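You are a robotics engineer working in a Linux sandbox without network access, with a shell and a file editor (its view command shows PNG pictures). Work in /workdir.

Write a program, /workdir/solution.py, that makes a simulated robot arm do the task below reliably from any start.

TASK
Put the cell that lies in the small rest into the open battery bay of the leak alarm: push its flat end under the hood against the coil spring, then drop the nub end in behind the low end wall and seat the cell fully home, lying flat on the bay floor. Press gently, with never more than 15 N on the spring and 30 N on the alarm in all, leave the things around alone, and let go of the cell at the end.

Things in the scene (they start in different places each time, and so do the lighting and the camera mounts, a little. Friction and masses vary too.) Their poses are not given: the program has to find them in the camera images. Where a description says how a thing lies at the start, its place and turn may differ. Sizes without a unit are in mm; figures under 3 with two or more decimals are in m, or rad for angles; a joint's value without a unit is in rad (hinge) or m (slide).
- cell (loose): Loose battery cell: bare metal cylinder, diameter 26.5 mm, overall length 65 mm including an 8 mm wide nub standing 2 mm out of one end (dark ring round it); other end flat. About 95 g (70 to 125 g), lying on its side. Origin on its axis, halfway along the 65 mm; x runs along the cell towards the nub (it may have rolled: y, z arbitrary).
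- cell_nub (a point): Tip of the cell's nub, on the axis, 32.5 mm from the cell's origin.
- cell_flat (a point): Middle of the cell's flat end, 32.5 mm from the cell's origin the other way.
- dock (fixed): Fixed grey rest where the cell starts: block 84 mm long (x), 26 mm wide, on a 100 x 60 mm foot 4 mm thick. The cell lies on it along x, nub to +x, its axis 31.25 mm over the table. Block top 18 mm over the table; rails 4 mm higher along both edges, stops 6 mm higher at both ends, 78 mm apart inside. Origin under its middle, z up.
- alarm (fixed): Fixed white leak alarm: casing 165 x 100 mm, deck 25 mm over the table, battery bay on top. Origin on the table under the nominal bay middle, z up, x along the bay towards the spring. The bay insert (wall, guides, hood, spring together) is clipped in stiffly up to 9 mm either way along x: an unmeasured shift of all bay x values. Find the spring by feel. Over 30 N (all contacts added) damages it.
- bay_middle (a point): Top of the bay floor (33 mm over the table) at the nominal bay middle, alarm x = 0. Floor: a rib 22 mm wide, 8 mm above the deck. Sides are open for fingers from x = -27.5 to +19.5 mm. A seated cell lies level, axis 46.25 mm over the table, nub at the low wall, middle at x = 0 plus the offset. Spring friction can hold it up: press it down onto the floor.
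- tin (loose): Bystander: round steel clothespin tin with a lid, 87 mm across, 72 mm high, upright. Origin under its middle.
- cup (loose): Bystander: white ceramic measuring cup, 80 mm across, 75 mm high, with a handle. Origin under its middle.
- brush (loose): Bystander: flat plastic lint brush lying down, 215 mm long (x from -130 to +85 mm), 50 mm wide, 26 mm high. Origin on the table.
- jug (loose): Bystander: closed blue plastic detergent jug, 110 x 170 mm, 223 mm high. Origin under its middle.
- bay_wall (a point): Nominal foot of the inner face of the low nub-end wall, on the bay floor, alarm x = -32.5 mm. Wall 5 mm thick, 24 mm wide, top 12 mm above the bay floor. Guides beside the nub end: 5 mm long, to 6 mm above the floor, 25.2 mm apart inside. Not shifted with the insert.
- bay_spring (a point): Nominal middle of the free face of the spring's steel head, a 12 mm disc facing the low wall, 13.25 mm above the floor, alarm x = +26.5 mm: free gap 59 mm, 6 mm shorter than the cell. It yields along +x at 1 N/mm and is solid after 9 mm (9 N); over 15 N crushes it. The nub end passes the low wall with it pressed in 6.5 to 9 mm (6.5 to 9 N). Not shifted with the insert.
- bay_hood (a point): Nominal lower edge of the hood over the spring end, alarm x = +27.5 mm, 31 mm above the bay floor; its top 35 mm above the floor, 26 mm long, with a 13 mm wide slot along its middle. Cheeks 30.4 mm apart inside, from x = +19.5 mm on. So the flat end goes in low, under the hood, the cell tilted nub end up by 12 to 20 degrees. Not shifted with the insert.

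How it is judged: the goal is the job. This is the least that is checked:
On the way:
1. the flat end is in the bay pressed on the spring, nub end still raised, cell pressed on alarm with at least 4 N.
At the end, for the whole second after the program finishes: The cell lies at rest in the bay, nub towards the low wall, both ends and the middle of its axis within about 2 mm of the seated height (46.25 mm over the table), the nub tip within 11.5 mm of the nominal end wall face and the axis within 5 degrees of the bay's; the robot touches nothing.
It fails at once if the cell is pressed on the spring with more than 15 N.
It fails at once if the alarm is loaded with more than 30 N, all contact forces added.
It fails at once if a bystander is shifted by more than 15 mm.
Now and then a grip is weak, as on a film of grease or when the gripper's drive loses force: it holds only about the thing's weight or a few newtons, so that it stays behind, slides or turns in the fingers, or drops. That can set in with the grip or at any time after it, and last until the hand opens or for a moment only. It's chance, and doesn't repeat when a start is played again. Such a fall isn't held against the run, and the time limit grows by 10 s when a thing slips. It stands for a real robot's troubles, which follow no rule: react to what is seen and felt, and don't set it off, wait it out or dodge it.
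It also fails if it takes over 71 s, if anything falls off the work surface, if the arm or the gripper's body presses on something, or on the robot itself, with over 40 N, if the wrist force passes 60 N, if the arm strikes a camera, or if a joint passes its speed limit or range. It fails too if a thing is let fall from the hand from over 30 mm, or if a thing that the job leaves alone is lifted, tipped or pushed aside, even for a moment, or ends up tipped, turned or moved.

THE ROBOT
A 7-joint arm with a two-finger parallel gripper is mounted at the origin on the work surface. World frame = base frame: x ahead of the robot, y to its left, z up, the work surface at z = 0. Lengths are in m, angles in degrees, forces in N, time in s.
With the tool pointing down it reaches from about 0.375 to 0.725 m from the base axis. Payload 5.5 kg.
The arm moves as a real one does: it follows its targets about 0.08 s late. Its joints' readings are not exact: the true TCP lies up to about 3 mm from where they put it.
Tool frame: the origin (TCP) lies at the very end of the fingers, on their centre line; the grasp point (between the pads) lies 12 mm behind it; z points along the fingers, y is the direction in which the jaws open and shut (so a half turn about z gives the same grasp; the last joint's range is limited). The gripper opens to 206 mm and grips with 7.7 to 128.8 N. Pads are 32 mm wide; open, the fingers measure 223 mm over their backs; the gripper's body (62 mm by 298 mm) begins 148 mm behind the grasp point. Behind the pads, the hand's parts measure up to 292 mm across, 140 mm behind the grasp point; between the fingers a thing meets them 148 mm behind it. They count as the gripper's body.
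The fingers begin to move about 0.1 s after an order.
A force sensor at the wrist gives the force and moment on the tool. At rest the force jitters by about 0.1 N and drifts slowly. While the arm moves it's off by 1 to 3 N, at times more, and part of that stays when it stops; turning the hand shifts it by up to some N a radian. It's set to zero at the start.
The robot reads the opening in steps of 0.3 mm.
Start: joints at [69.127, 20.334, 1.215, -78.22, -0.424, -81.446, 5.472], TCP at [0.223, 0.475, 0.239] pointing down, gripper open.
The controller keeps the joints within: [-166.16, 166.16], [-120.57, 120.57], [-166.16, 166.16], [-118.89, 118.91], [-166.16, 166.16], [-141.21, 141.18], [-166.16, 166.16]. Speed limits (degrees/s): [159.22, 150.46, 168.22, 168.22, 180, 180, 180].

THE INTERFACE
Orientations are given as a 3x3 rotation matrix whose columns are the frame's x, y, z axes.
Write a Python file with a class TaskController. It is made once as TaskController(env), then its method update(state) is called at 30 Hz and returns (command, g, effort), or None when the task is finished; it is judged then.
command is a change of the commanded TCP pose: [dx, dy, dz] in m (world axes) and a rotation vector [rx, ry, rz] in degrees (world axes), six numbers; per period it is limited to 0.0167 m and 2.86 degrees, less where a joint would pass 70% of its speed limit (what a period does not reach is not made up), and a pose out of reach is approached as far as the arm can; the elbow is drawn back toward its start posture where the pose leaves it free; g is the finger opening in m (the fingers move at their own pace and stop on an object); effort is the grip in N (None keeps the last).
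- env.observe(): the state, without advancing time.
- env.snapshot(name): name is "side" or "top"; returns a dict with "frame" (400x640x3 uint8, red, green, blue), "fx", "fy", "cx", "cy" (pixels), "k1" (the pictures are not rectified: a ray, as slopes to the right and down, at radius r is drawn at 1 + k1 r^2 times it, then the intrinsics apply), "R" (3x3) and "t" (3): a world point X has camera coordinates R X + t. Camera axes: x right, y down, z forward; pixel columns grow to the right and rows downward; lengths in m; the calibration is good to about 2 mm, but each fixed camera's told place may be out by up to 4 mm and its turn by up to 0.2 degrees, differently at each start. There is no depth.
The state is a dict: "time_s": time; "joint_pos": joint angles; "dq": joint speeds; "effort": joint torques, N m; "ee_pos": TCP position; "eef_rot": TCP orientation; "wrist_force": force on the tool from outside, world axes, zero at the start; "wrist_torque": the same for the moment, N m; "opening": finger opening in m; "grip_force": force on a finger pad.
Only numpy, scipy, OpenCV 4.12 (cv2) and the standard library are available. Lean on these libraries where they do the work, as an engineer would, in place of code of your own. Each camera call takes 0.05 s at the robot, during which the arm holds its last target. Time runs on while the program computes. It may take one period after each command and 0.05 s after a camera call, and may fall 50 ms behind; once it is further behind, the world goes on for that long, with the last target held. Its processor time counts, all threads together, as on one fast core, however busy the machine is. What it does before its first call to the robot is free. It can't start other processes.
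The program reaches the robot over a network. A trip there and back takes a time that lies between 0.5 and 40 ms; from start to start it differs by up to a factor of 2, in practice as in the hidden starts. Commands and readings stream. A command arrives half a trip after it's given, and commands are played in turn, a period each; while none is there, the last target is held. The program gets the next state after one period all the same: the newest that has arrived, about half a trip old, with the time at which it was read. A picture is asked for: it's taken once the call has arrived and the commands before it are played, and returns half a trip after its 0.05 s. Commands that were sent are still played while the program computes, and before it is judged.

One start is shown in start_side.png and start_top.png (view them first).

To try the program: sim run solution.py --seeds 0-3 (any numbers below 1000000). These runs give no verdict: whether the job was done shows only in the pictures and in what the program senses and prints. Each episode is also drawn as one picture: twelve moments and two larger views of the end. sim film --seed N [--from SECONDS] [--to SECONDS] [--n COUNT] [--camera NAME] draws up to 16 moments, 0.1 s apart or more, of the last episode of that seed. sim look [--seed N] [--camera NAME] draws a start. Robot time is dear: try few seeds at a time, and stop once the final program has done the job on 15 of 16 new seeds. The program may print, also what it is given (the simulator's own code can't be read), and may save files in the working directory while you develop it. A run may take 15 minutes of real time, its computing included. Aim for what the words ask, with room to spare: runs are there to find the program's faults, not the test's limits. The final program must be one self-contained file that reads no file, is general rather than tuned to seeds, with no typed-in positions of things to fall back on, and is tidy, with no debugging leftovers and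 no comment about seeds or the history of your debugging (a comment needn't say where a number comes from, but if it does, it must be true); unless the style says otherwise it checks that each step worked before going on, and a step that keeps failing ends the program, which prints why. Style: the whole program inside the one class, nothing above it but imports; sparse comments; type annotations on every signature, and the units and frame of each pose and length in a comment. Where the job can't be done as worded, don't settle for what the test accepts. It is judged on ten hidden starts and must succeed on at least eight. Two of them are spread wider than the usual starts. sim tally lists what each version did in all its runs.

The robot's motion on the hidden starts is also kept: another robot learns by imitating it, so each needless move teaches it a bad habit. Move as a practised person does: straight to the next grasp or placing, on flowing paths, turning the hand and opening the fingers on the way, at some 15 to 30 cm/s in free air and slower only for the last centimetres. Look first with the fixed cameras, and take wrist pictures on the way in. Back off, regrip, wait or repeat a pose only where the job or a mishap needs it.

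View /workdir/start_side.png

View /workdir/start_top.png

```bash
cd /workdir; ls -la; sim --help; sim run --help; sim look --help; sim film --help; nproc; python3 -c "import cv2,scipy,numpy;print(cv2.__version__,scipy.__version__,numpy.__version__)"
```

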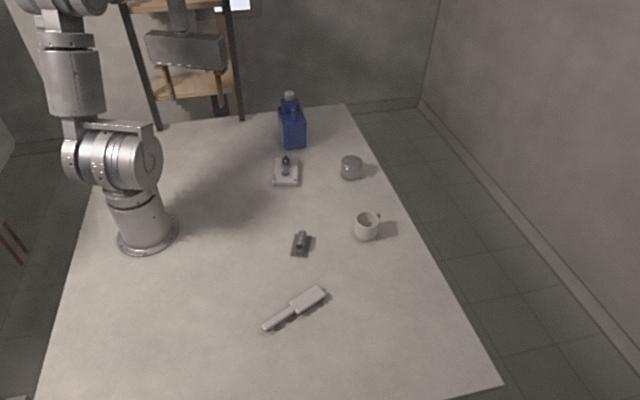

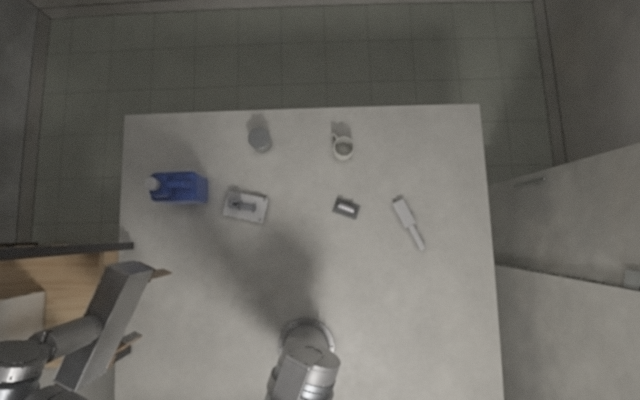

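```text
total 604
drwxr-xr-x  3 agent agent   4096 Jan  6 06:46 .
drwxr-xr-x 23 root  root    4096 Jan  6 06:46 ..
drwxr-xr-x  2 agent agent   4096 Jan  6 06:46 pics
-rw-r--r--  1 agent agent 316704 Jan  1  1970 start_side.png
-rw-r--r--  1 agent agent 283733 Jan  1  1970 start_top.png
usage: sim [-h] {run,look,film,tally} ...

positional arguments:
  {run,look,film,tally}

options:
  -h, --help            show this help message and exit
usage: sim run [-h] [--seeds SEEDS] [--film] program

positional arguments:
  program

options:
  -h, --help     show this help message and exit
  --seeds SEEDS
  --film
usage: sim look [-h] [--seed SEED] [--camera CAMERA]

options:
  -h, --help       show this help message and exit
  --seed SEED
  --camera CAMERA
usage: sim film [-h] [--seed SEED] [--from START] [--to STOP] [--n N]
                [--camera CAMERA]

options:
  -h, --help       show this help message and exit
  --seed SEED
  --from START
  --to STOP
  --n N
  --camera CAMERA
4
4.12.0 1.16.1 2.3.5
```

```bash
cd /workdir; mkdir -p dev data; cat > dev/probe.py <<'E'
import numpy as np, pickle, time, os
class TaskController:
    def __init__(s, env):
        s.env=env
        d={'state':env.observe()}
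        for n in ('side','top'):
            d[n]=[env.snapshot(n) for _ in range(3)]
        d['state2']=env.observe()
        k=len(os.listdir('/workdir/data'))
        pickle.dump(d,open(f'/workdir/data/s{k}.pkl','wb'))
        print(k,d['state'],d['state2']['time_s'])
        for n in ('side','top'):
            print({a:b for a,b in d[n][0].items() if a!='frame'})
    def update(s,st): return None
E
sim run dev/probe.py --seeds 0-1; ls data pics; sim look --seed 2; sim tally
```

```text
seed 0: ran (1.64 s)
  peaks (forces smoothed over 0.04 s; joint_speed as a share of its limit): {'wrist_N': 0.04, 'joint_speed': 0.0}
  printed:
    0 {'time_s': 0.0, 'joint_pos': array([ 69.12701897,  20.34986237,   1.21868525, -78.26194088,
            -0.42010598, -81.44687908,   5.4724275 ]), 'dq': array([-0.18937144, -0.07554518, -0.16242272,  0.00244621,  0.09000668,
            0.30671272,  0.02230846]), 'effort': array([-4.65524486e-02, -7.36582490e+01, -3.60252092e+00,  2.88120706e+01,
           -2.15052858e+00,  4.37697097e-03,  4.39083792e-02]), 'ee_pos': array([0.22282283, 0.47494537, 0.23810258]), 'eef_rot': array([[ 4.24829500e-01,  9.05273267e-01, -4.56503165e-04],
           [ 9.05272877e-01, -4.24829742e-01, -8.41773747e-04],
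           [-9.55971391e-04, -5.56496135e-05, -9.99999542e-01]]), 'wrist_force': array([0., 0., 0.]), 'wrist_torque': array([-0.00281302, -0.00181957, -0.00423124]), 'grip_force': 0.0, 'opening': 0.205542} 0.3417
    {'fx': 385.7106664642765, 'fy': 385.7106664642765, 'cx': 305.8844098839335, 'cy': 202.92482881548932, 'k1': -0.027895610239022425, 'R': array([[ 0.9765818 , -0.21501736,  0.00745089],
           [-0.14070849, -0.6645121 , -0.73391061],
           [ 0.16275473,  0.71567535, -0.67920519]]), 't': array([-0.59781847,  0.09129935,  1.36961853])}
    {'fx': 316.06468388224084, 'fy': 316.06468388224084, 'cx': 318.393745834978, 'cy': 195.01058869445413, 'k1': -0.03197104199513271, 'R': array([[-0.0059091 , -0.99998071,  0.00191367],
           [-0.99165859,  0.00561349, -0.12877007],
           [ 0.12875685, -0.00265863, -0.99167263]]), 't': array([-0.06192217,  0.59908005,  1.17959284])}
seed 1: ran (1.64 s)
  peaks (forces smoothed over 0.04 s; joint_speed as a share of its limit): {'wrist_N': 0.04, 'joint_speed': 0.0}
  printed:
    1 {'time_s': 0.0, 'joint_pos': array([ 69.12745393,  20.35026098,   1.21807867, -78.26237383,
            -0.41998311, -81.44572859,   5.47156778]), 'dq': array([-0.16196978, -0.00595478,  0.19508513,  0.16455308,  0.11352845,
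            0.16447672,  0.0759933 ]), 'effort': array([-4.01504847e-02, -7.36106123e+01, -3.57962023e+00,  2.88687768e+01,
           -2.10809442e+00,  2.26727978e-02,  4.31625167e-02]), 'ee_pos': array([0.22282455, 0.47494865, 0.23809658]), 'eef_rot': array([[ 4.24818276e-01,  9.05278536e-01, -4.53333638e-04],
           [ 9.05278150e-01, -4.24818514e-01, -8.37075657e-04],
           [-9.50371148e-04, -5.47880001e-05, -9.99999547e-01]]), 'wrist_force': array([0., 0., 0.]), 'wrist_torque': array([ 0.00417543, -0.00955318,  0.00282641]), 'grip_force': 0.0, 'opening': 0.205542} 0.3417
    {'fx': 385.7106664642765, 'fy': 385.7106664642765, 'cx': 305.8844098839335, 'cy': 202.92482881548932, 'k1': -0.027895610239022425, 'R': array([[ 0.97097191, -0.23836082, -0.01994149],
           [-0.17771936, -0.66311563, -0.72711312],
           [ 0.16009177,  0.7095504 , -0.68622799]]), 't': array([-0.58852552,  0.11964843,  1.37072228])}
    {'fx': 316.06468388224084, 'fy': 316.06468388224084, 'cx': 318.393745834978, 'cy': 195.01058869445413, 'k1': -0.03197104199513271, 'R': array([[-2.00806027e-02, -9.99795530e-01, -2.38068783e-03],
           [-9.90338389e-01,  2.02173325e-02, -1.37190137e-01],
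           [ 1.37210217e-01, -3.97174089e-04, -9.90541871e-01]]), 't': array([-0.04072634,  0.5979257 ,  1.19908798])}
2 run
data:
s0.pkl
s1.pkl

pics:
picture: /workdir/pics/look_1.png
version 1, dev/probe.py: 2 runs, on seeds 0-1; peak wrist force 0 N, highest fall 0 mm, largest shift of a thing to be left alone 0 mm
The program as it stands hasn't run.
```

```bash
cd /workdir; sed -i '/for n in (.side.,.top.):$/{n;}' dev/probe.py; python3 - <<'E'
s=open('dev/probe.py').read()
i=s.index("        print(k,"); j=s.index("    def update")
open('dev/probe.py','w').write(s[:i]+"        print(k)\n"+s[j:])
E
sim run dev/probe.py --seeds 2-11 | grep -v peaks | tr '\n' ' '
cat > dev/crop.py <<'E'
import pickle,cv2,numpy as np
ims=[]
for k in range(12):
    d=pickle.load(open(f'data/s{k}.pkl','rb'))
    t=d['top'][0]['frame'][80:320,100:540]; s=d['side'][0]['frame'][90:330,200:440]
    ims.append(np.hstack([t,s]))
cv2.imwrite('pics/all.png',np.vstack([np.hstack(ims[i:i+3]) for i in range(0,12,3)])[...,::-1])
E
python3 dev/crop.py
```

View /workdir/pics/all.png

```text
seed 2: ran (1.66 s)   printed:     2 seed 3: ran (1.63 s)   printed:     3 seed 4: ran (1.63 s)   printed:     5 seed 5: ran (1.64 s)   printed:     4 seed 6: ran (1.65 s)   printed:     6 seed 7: ran (1.64 s)   printed:     7 seed 8: ran (1.64 s)   printed:     8 seed 9: ran (1.63 s)   printed:     9 seed 10: ran (1.67 s)   printed:     10 seed 11: ran (1.65 s)   printed:     11 10 run
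```

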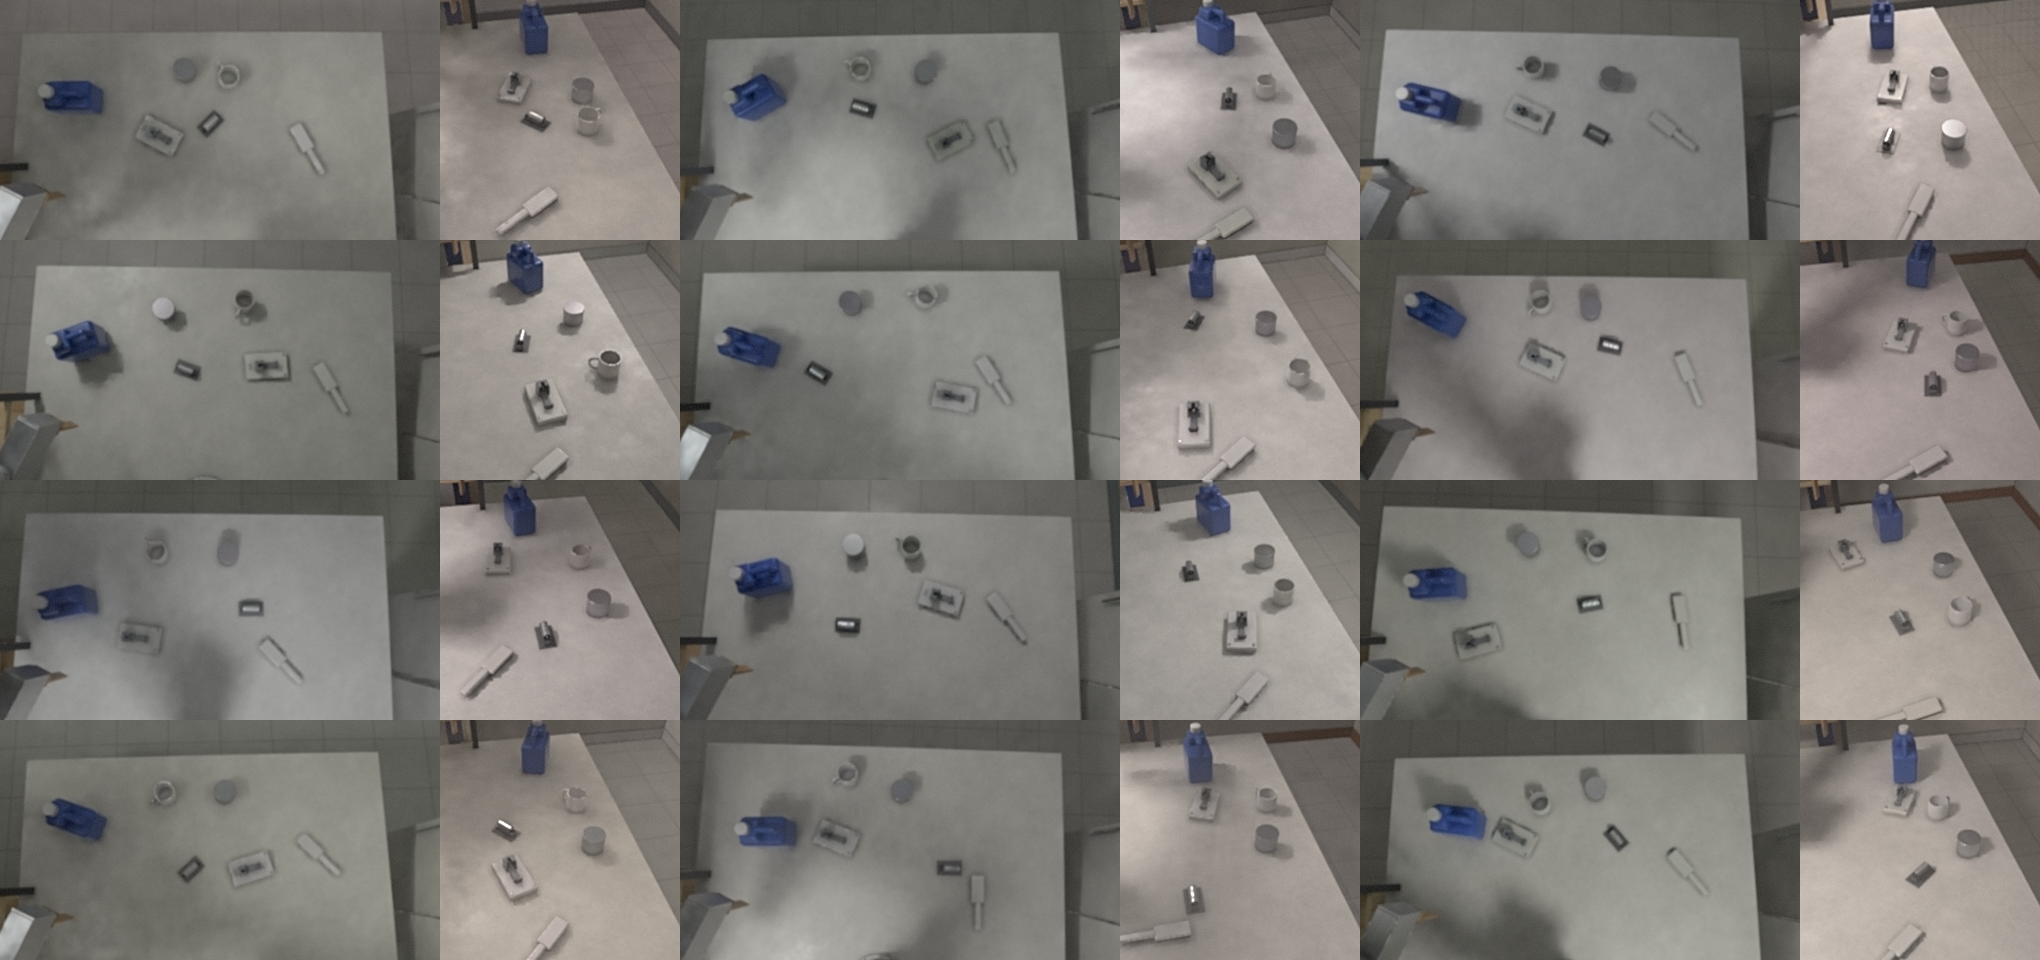

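```bash
cd /workdir; cat > dev/crop2.py <<'E'
import pickle,cv2,numpy as np
# approx pixel in the mosaic (top view)
A=[(160,135),(950,140),(1529,114),(266,366),(954,396),(1542,360),(140,637),(941,598),(1478,640),(251,868),(837,837),(1515,836)]
D=[(210,124),(862,108),(1597,134),(187,370),(818,373),(1610,345),(251,607),(847,625),(1589,603),(191,868),(949,867),(1616,837)]
def proj(c,X):
    q=X@c['R'].T+c['t']; s=q[...,:2]/q[...,2:]; s=s*(1+c['k1']*(s**2).sum(-1,keepdims=True))
    return s*[c['fx'],c['fy']]+[c['cx'],c['cy']]
def back(c,uv,z):
    s=(np.array(uv)-[c['cx'],c['cy']])/c['fx']; s=s/(1+c['k1']*(s@s))
    r=c['R'].T@np.r_[s,1]; o=-c['R'].T@c['t']; return o+r*(z-o[2])/r[2]
for nm,L,h in(('A',A,32),('D',D,20)):
  ims=[]
  for k in range(12):
    d=pickle.load(open(f'data/s{k}.pkl','rb'))
    uv=(L[k][0]-680*(k%3)+100,L[k][1]-240*(k//3)+80)
    X=back(d['top'][0],uv,.025); print(nm,k,X.round(3))
    r=[]
    for n in('top','side'):
        f=np.mean([x['frame'] for x in d[n]],0).astype(np.float32)
        u=proj(d[n][0],X)
        r.append(cv2.resize(cv2.getRectSubPix(f,(2*h,2*h),tuple(np.round(u)+.5)),(330,330),interpolation=cv2.INTER_CUBIC))
    ims.append(np.hstack(r))
  cv2.imwrite(f'pics/{nm}.png',np.clip(np.vstack([np.hstack(ims[i:i+3]) for i in range(0,12,3)])[...,::-1]*1.3,0,255))
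d=pickle.load(open(f'data/s0.pkl','rb'))
for n in('top','side'):
    print(n,np.std([x['frame'].astype(float) for x in d[n]],0,ddof=1).mean(), -d[n][0]['R'].T@d[n][0]['t'])
E
python3 dev/crop2.py
```

View /workdir/pics/A.png

View /workdir/pics/D.png

```text
A 0 [0.524 0.161 0.025]
A 1 [ 0.496 -0.254  0.025]
A 2 [0.603 0.132 0.025]
A 3 [ 0.541 -0.227  0.025]
A 4 [ 0.426 -0.276  0.025]
A 5 [0.582 0.099 0.025]
A 6 [0.436 0.236 0.025]
A 7 [ 0.589 -0.208  0.025]
A 8 [0.412 0.312 0.025]
A 9 [ 0.473 -0.184  0.025]
A 10 [0.563 0.175 0.025]
A 11 [0.596 0.211 0.025]
D 0 [ 0.565 -0.033  0.025]
D 1 [0.63  0.092 0.025]
D 2 [ 0.529 -0.14   0.025]
D 3 [0.518 0.085 0.025]
D 4 [0.523 0.253 0.025]
D 5 [ 0.645 -0.172  0.025]
D 6 [ 0.558 -0.196  0.025]
D 7 [0.473 0.155 0.025]
D 8 [ 0.567 -0.114  0.025]
D 9 [0.479 0.052 0.025]
D 10 [ 0.455 -0.273  0.025]
D 11 [ 0.589 -0.194  0.025]
top 1.3548257015303429 [ 0.44183632 -0.06214781  1.24703201]
side 1.61823247131976 [ 0.37375334 -1.04807404  1.00171186]
[ WARN:0@0.942] global loadsave.cpp:1063 imwrite_ Unsupported depth image for selected encoder is fallbacked to CV_8U.
```

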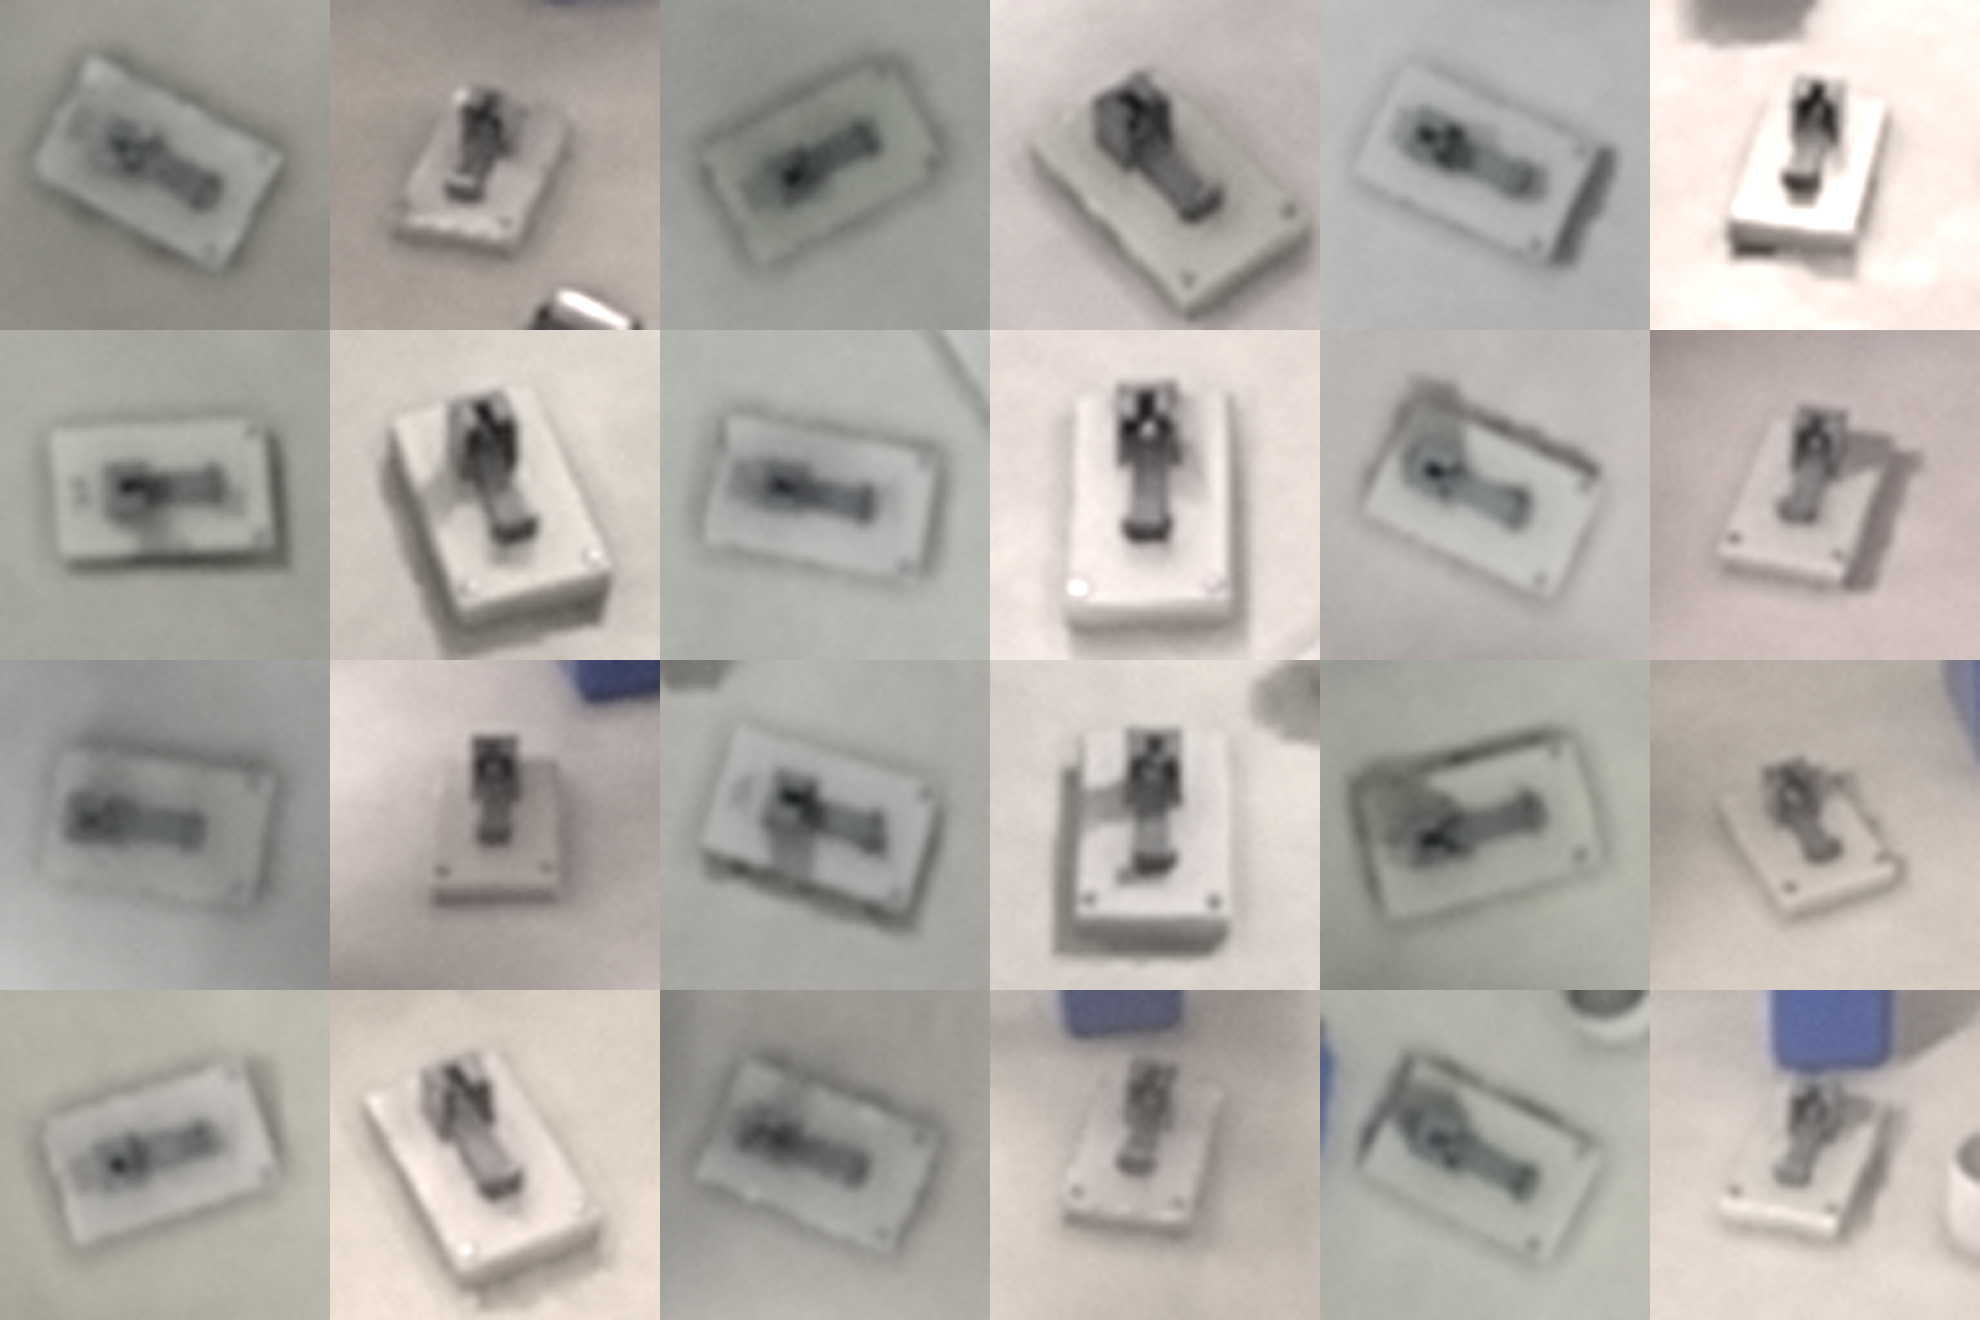

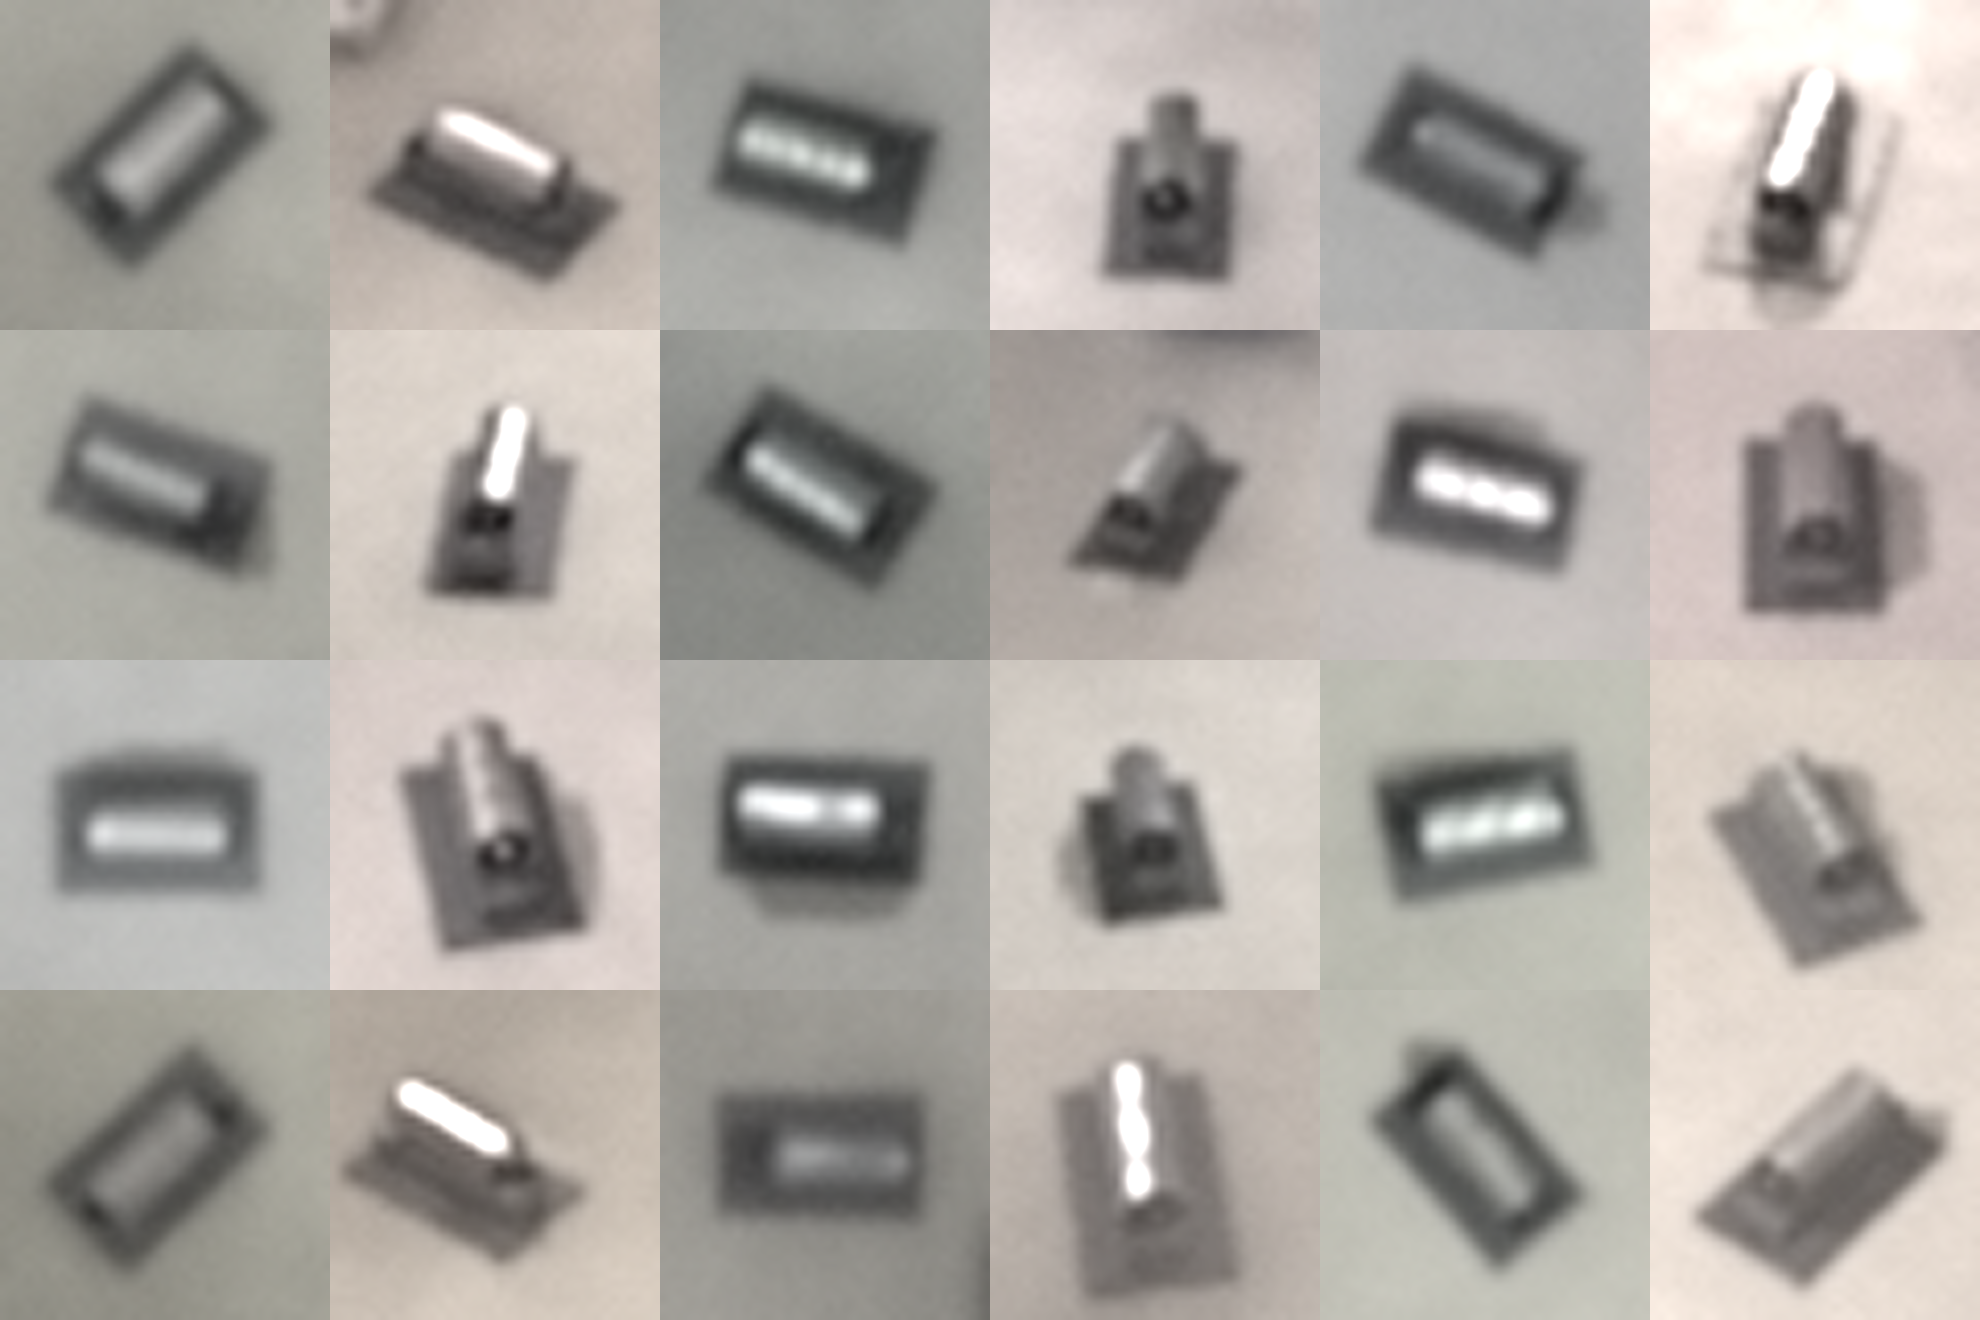

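```bash
cd /workdir; cat > dev/vis.py <<'E'
import numpy as np, cv2, pickle, time
from scipy.spatial.transform import Rotation as Rot
cv2.setNumThreads(1)
SS=4
def project(c,X):
    q=X@c['R'].T+c['t']; s=q[...,:2]/q[...,2:]; s=s*(1+c['k1']*(s**2).sum(-1,keepdims=True))
    return s*[c['fx'],c['fy']]+[c['cx'],c['cy']]
def rz(a): c,s=np.cos(a),np.sin(a); return np.array([[c,-s,0],[s,c,0],[0,0,1.]])
def box(x0,x1,y0,y1,z0,z1,mat,layer):
    v=np.array([[x,y,z] for x in(x0,x1) for y in(y0,y1) for z in(z0,z1)])*1e-3
    f=[([0,1,3,2],(-1,0,0)),([4,5,7,6],(1,0,0)),([0,1,5,4],(0,-1,0)),([2,3,7,6],(0,1,0)),([1,3,7,5],(0,0,1))]
    return dict(v=v,f=[i for i,_ in f],n=np.array([n for _,n in f],float),g=[f'{mat}{k}' for k in range(5)],layer=layer)
def cyl(x0,x1,r,z,mat,layer,N=14):
    a=np.arange(N)*2*np.pi/N
    v=np.array([[x,r*np.cos(t),z+r*np.sin(t)] for x in(x0,x1) for t in a])*1e-3
    f=[[i,(i+1)%N,(i+1)%N+N,i+N] for i in range(N)]+[list(range(N)),list(range(N,2*N))]
    n=[(0,np.cos(t),np.sin(t)) for t in a+np.pi/N]+[(-1,0,0),(1,0,0)]
    return dict(v=v,f=f,n=np.array(n),g=[f'{mat}{k}' for k in range(N+2)],layer=layer)
G=dict(cx=0.,L=82.5,W=50.,ck=19.2,ce=53.5,ch=68,sig_top=1.0,sig_side=.7,gw=15.6,be=57.5)
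def alarm(s,G=G):
    P=[box(G['cx']-G['L'],G['cx']+G['L'],-G['W'],G['W'],0,25,'case',0),
       box(s-37.5,s+G['ce'],-11,11,25,33,'rib',1),
       box(s-37.5,s-32.5,-12,12,33,45,'ins',2),
       box(s+26.5,s+G['ce'],-15.2,15.2,33,52,'hole',1.5),
       box(s+G['ce']-4,s+G['ce'],-15.2,15.2,52,64,'hole',1.6)]
    for k in(-1,1):
        lo=lambda a,b:sorted((k*a,k*b))
        P+=[box(s-32.5,s-27.5,*lo(12.6,G['gw']),25,39,'ins',2),box(s+19.5,s+G['ce'],*lo(15.2,G['ck']),25,64,'chk',2),
            box(s+27.5,s+53.5,*lo(6.5,G['ck']),64,68,'hood',3)]
    return P
def dock(s,G=G):
    return [box(-50,50,-30,30,0,4,'foot',0),box(-42,42,-13,13,4,22,'blk',1),cyl(s-32.5,s+30.5,13.25,31.25,'cell',2)]
class View:
    def __init__(s,cam,parts,R,p,sig,margin=7):
        s.cam=cam; s.sig=sig
        uv=project(cam,np.vstack([q['v'] for q in parts])@R.T+p)
        s.lo=np.maximum(np.floor(uv.min(0))-margin,0).astype(int); hi=np.minimum(np.ceil(uv.max(0))+margin,[640,400]).astype(int)
        s.size=hi-s.lo
        s.img=cam['frame'][s.lo[1]:hi[1],s.lo[0]:hi[0]].astype(np.float32).mean(2)
        s.names={'table':0,'tsh':1,'dsh':2}
        for q in parts:
            for g in q['g']: s.names.setdefault(g,len(s.names))
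        s.eye=-cam['R'].T@cam['t']
        w,h=s.size
        s.cell=(np.arange(h*SS)[:,None]//SS*w+np.arange(w*SS)//SS).ravel()
        y,x=np.mgrid[-1:1:h*1j,-1:1:w*1j]; s.ramp=[x,y,x*x,x*y,y*y]
    def label(s,parts,R,p,light):
        L=np.zeros(s.size[::-1]*SS,np.uint8)
        px=lambda v:np.round(((project(s.cam,v@R.T+p)-s.lo+.5)*SS-.5)*16).astype(np.int32)
        eye=(s.eye-p)@R; ray=np.r_[light,-1]@R
        V=np.vstack([q['v'] for q in parts]); o=np.cumsum([0]+[len(q['v']) for q in parts])
        U=px(V)
        def shadow(M,z,val,first):
            S=px(V+np.maximum(V[:,2:]-z,0)*ray)
            for i in range(first,len(parts)): cv2.fillConvexPoly(M,cv2.convexHull(S[o[i]:o[i+1]]),val,8,4)
        shadow(L,0,1,0)
        order=sorted(range(len(parts)),key=lambda i:(parts[i]['layer'],-np.linalg.norm(parts[i]['v'].mean(0)-eye)))
        for i in order:
            q=parts[i]; u=U[o[i]:o[i+1]]
            vis=q['n']@(eye-q['v'][0])>0
            for k in np.flatnonzero(vis): cv2.fillConvexPoly(L,u[q['f'][k]],s.names[q['g'][k]],8,4)
            if i==0:
                M=np.zeros_like(L); shadow(M,q['v'][:,2].max(),1,1); L[(M>0)&(L==7)]=2
        return L
    def blur(s,a): return cv2.GaussianBlur(a,(0,0),s.sig)
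    def paint(s,L,lut): return s.blur(cv2.resize(cv2.LUT(L,lut),tuple(s.size),interpolation=cv2.INTER_AREA))
    def basis(s,L):
        w,h=s.size; n=len(s.names)
        C=np.bincount(s.cell*n+L.ravel(),minlength=w*h*n).reshape(h,w,n).astype(np.float32)/SS**2
        B=s.blur(C)
        tab=C[...,0]+C[...,1]; deck=C[...,2]+C[...,7]; up=C[...,8:].sum(2)
        ex=[s.blur(m*cv2.GaussianBlur(o,(0,0),k)) for m,o in((tab,1-tab),(deck,up)) for k in(1.5,4)]+s.ramp
        return np.dstack([B]+ex).reshape(w*h,-1),n
def solve(v,L,w=None):
    B,n=v.basis(L); y=v.img.ravel(); m=np.median(y)
    Bw=B if w is None else B*w[:,None]
    A=Bw.T@B+np.eye(B.shape[1])*.02
    c=np.linalg.solve(A,Bw.T@(y-m))
    return B,A,c,n,y-m-B@c
def fit(cams,model,x,yaw,it=7,G=G,init=None,dbg=None):
    # q: xy per camera (mm), yaw (deg), shift mm, light
    q=np.r_[x*1e3,x*1e3,np.degrees(yaw),0,0,0] if init is None else init.copy()
    pose=lambda q,k:(rz(np.radians(q[4])),np.r_[q[2*k:2*k+2]*1e-3,0])
    views=[View(c,model(q[5],G),*pose(q,k),G[('sig_top','sig_side')[k]]) for k,c in enumerate(cams)]
    lab=lambda q,k,P=None:views[k].label(P or model(q[5],G),*pose(q,k),q[6:8])
    step=np.array([1,1,1,1,1,1,.06,.06]); W=[None,None]
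    for i in range(it):
        P=model(q[5],G)
        if i==3 and init is None:
            cand=[r*np.array([np.cos(a),np.sin(a)]) for r in(.45,.9) for a in np.arange(8)*np.pi/4]
            def sc(l):
                t=0
                for k in(0,1):
                    _,_,c,_,r=solve(views[k],lab(np.r_[q[:6],l],k,P)); t+=np.log((r**2).mean())+(c[1]>c[0])*.2
                return t
            q[6:8]=min(cand,key=sc)
        H=np.diag([0,0,0,0,0,.02,4,4.]); g=np.zeros(8); cost=[]
        for k,v in enumerate(views):
            L=lab(q,k,P); B,A,c,n,r=solve(v,L,W[k])
            sd=np.sqrt((r**2).mean()); cost.append(sd/v.img.std())
            w=1/(1+(r/(2.5*sd))**2); 
            lut=np.zeros(256,np.float32); lut[:n]=c[:n]
            idx=[2*k,2*k+1,4,5]+([6,7] if i>=3 or init is not None else []); J=[]
            for j in idx:
                d=np.eye(8)[j]*step[j]; PP=None if j==5 else P
                J.append((v.paint(lab(q+d,k,PP),lut)-v.paint(lab(q-d,k,PP),lut)).ravel()/(2*step[j]))
            J=np.array(J).T
            Bw=B*w[:,None]; A=Bw.T@B+np.eye(B.shape[1])*.02
            J=J-B@np.linalg.solve(A,Bw.T@J); W[k]=w
            H[np.ix_(idx,idx)]+=(J.T*w)@J/sd**2; g[idx]+=(J.T*w)@r/sd**2
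            if dbg is not None and i==it-1: dbg.append((v.img,v.img-r.reshape(v.img.shape)))
        q+=np.clip(np.linalg.solve(H+np.eye(8)*1e-2,g),-4*step,4*step)
    return q,cost
def ortho(cam,z,res=.004):
    xs=np.arange(.25,.85,res); ys=np.arange(-.55,.55,res)
    X=np.stack(list(np.meshgrid(xs,ys,indexing='ij'))+[np.full((len(xs),len(ys)),z)],-1)
    uv=project(cam,X).astype(np.float32)
    return cv2.remap(cam['frame'],uv[...,0],uv[...,1],cv2.INTER_LINEAR,borderMode=cv2.BORDER_REPLICATE),X
def detect(cam,kind):
    im,X=ortho(cam,.012 if kind=='dock' else .035)
    g=im.max(2); g=np.minimum(g/cv2.medianBlur(g,41).astype(np.float32),1.15).astype(np.float32)
    n=27 if kind!='dock' else 18
    a,b=np.mgrid[-n:n+1,-n:n+1]*4.
    best=np.full(g.shape,-1.); ang=np.zeros(g.shape)
    gp=cv2.copyMakeBorder(g,n,n,n,n,cv2.BORDER_REPLICATE)
    for yaw in np.radians(np.arange(0,180 if kind=='dock' else 360,10)):
        u=a*np.cos(yaw)+b*np.sin(yaw); v=-a*np.sin(yaw)+b*np.cos(yaw)
        r=lambda x0,x1,w:((u>x0)&(u<x1)&(abs(v)<w))*1.
        T=-r(-50,50,30)+.7*r(-30,30,9) if kind=='dock' else -.5*r(-88,88,56)+.5*r(-82,82,50)-r(-37,20,12)-1.1*r(20,54,18)
        s=cv2.matchTemplate(gp,cv2.GaussianBlur(T.astype(np.float32),(0,0),1),cv2.TM_CCOEFF_NORMED)
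        ang[s>best]=yaw; best=np.maximum(best,s)
    out=[]
    for _ in range(3):
        i=np.unravel_index(best.argmax(),best.shape); out.append((best[i],X[i][:2],ang[i]))
        best[np.linalg.norm(X-X[i],axis=2)<.07]=-1
    return out
def load(k):
    d=pickle.load(open(f'/workdir/data/s{k}.pkl','rb')); return [d['top'][0],d['side'][0]]
def sheet(dbgs,name,s=240):
    rows=[]
    for d in dbgs:
        t=[]
        for a,b in d:
            f=s/max(a.shape)
            for im in(a*1.2,128+4*(a-b)):
                im=cv2.resize(im.astype(np.float32),None,fx=f,fy=f,interpolation=cv2.INTER_CUBIC); o=np.zeros((s,s)); o[:im.shape[0],:im.shape[1]]=im[:s,:s]; t.append(o)
        rows.append(np.hstack(t))
    if len(rows)%2: rows.append(rows[0]*0)
    cv2.imwrite(name,np.clip(np.vstack([np.hstack(rows[i:i+2]) for i in range(0,len(rows),2)]),0,255).astype(np.uint8))
if __name__=='__main__':
    np.set_printoptions(precision=2,suppress=True,linewidth=200)
    res={};D={'dock':[],'alarm':[]}
    for k in range(12):
        cams=load(k)
        for kind,m in(('dock',dock),('alarm',alarm)):
            t=time.time(); c=detect(cams[0],kind); t1=time.time(); dbg=[]
            q,cost=fit(cams,m,c[0][1],c[0][2]-np.pi*(kind=='dock'),it=9,dbg=dbg); D[kind].append(dbg); res[k,kind]=q
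            print(k,kind,np.array([x[0] for x in c]),q,'d',q[2:4]-q[:2],np.array(cost),round(t1-t,2),round(time.time()-t1,2))
    pickle.dump(res,open('dev/res.pkl','wb'))
    for kind in D: sheet(D[kind],f'pics/{kind}.png')
E
OMP_NUM_THREADS=1 OPENBLAS_NUM_THREADS=1 python3 dev/vis.py
```

View /workdir/pics/alarm.png

```text
0 dock [0.9  0.73 0.67] [569.89 -32.46 563.47 -36.62 -45.13   4.58  -0.23   0.57] d [-6.42 -4.16] [0.13 0.19] 0.05 0.23
0 alarm [0.74 0.62 0.61] [522.98 166.29 516.83 161.35  62.17 -15.36   0.7   -0.36] d [-6.15 -4.93] [0.31 0.5 ] 0.08 0.39
1 dock [0.86 0.71 0.7 ] [ 633.05   92.29  636.12   79.37 -107.58   -3.63    0.73   -0.72] d [  3.07 -12.92] [0.12 0.12] 0.04 0.2
1 alarm [0.88 0.64 0.63] [ 500.18 -258.32  500.31 -266.95  115.75   -5.36    0.3    -0.27] d [ 0.14 -8.63] [0.25 0.24] 0.07 0.41
2 dock [0.96 0.72 0.71] [ 529.08 -137.    527.53 -135.6  -117.01    2.5    -0.29   -0.87] d [-1.55  1.4 ] [0.1  0.22] 0.04 0.22
2 alarm [0.78 0.63 0.61] [603.71 136.39 601.74 140.22  67.09  -8.19  -0.09  -0.67] d [-1.97  3.83] [0.21 0.3 ] 0.07 0.34
3 dock [0.92 0.79 0.65] [ 521.41   88.11  521.51   82.01 -109.01   -2.58   -0.59   -0.68] d [ 0.11 -6.1 ] [0.1  0.11] 0.04 0.2
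3 alarm [0.74 0.68 0.66] [506.19  88.85 510.47  81.97 261.28  -3.14   0.1   -0.52] d [ 4.29 -6.88] [0.5  0.53] 0.07 0.32
4 dock [0.88 0.76 0.65] [ 526.03  257.64  525.04  257.06 -121.24    4.35    0.41    1.  ] d [-0.99 -0.58] [0.14 0.18] 0.04 0.21
4 alarm [0.87 0.63 0.61] [ 423.46 -276.17  423.79 -277.67   77.83   -0.2     0.17   -0.83] d [ 0.33 -1.5 ] [0.31 0.25] 0.07 0.35
5 dock [0.86 0.72 0.69] [ 644.87 -172.41  646.84 -173.79 -102.83    1.68    0.95    0.01] d [ 1.97 -1.38] [0.12 0.14] 0.04 0.2
5 alarm [0.68 0.66 0.66] [576.57  97.98 575.01  95.99  65.43   0.3    0.95   0.25] d [-1.56 -1.99] [0.24 0.24] 0.07 0.36
6 dock [0.9  0.75 0.69] [ 554.1  -196.24  557.84 -194.15  -89.19   -3.33    0.82   -0.15] d [3.73 2.09] [0.1  0.13] 0.04 0.2
6 alarm [0.82 0.71 0.66] [432.85 239.03 438.36 240.72  82.11   1.88   0.96  -0.06] d [5.51 1.69] [0.18 0.21] 0.07 0.34
7 dock [0.82 0.77 0.75] [474.77 158.1  472.7  159.8  -91.8    0.73  -0.9   -0.09] d [-2.07  1.7 ] [0.14 0.1 ] 0.04 0.2
7 alarm [0.73 0.7  0.7 ] [455.1  176.01 462.15 167.24 266.22  10.98   0.49  -0.44] d [ 7.05 -8.78] [0.63 0.34] 0.07 0.33
8 dock [0.86 0.74 0.68] [ 566.73 -118.18  564.74 -124.5   -78.02    0.61    0.64    0.7 ] d [-1.99 -6.32] [0.13 0.11] 0.04 0.21
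8 alarm [0.74 0.67 0.65] [407.05 312.59 405.88 302.02 104.71 -11.08   0.5    0.91] d [ -1.17 -10.57] [0.21 0.28] 0.06 0.35
9 dock [0.95 0.7  0.67] [476.3   54.62 466.33  54.74 -48.63  -0.27  -1.93  -0.14] d [-9.96  0.12] [0.13 0.18] 0.04 0.22
9 alarm [0.85 0.67 0.65] [ 473.07 -182.07  464.71 -182.47  105.56   -5.22    0.17   -0.81] d [-8.36 -0.4 ] [0.28 0.25] 0.07 0.41
10 dock [0.94 0.76 0.7 ] [ 452.41 -276.03  451.15 -271.43  -89.96    4.3    -0.1    -0.66] d [-1.26  4.6 ] [0.16 0.25] 0.04 0.22
10 alarm [0.84 0.65 0.62] [560.23 178.76 557.32 183.76  70.13  -1.04   0.88  -0.45] d [-2.91  5.  ] [0.25 0.36] 0.07 0.36
11 dock [0.97 0.78 0.69] [ 588.22 -193.96  593.46 -193.03 -140.65    0.88    0.79    0.23] d [5.24 0.94] [0.1 0.1] 0.04 0.24
11 alarm [0.73 0.62 0.59] [588.15 212.16 591.37 210.56  63.4   -9.06   0.81   0.56] d [ 3.21 -1.6 ] [0.36 0.41] 0.07 0.37
```

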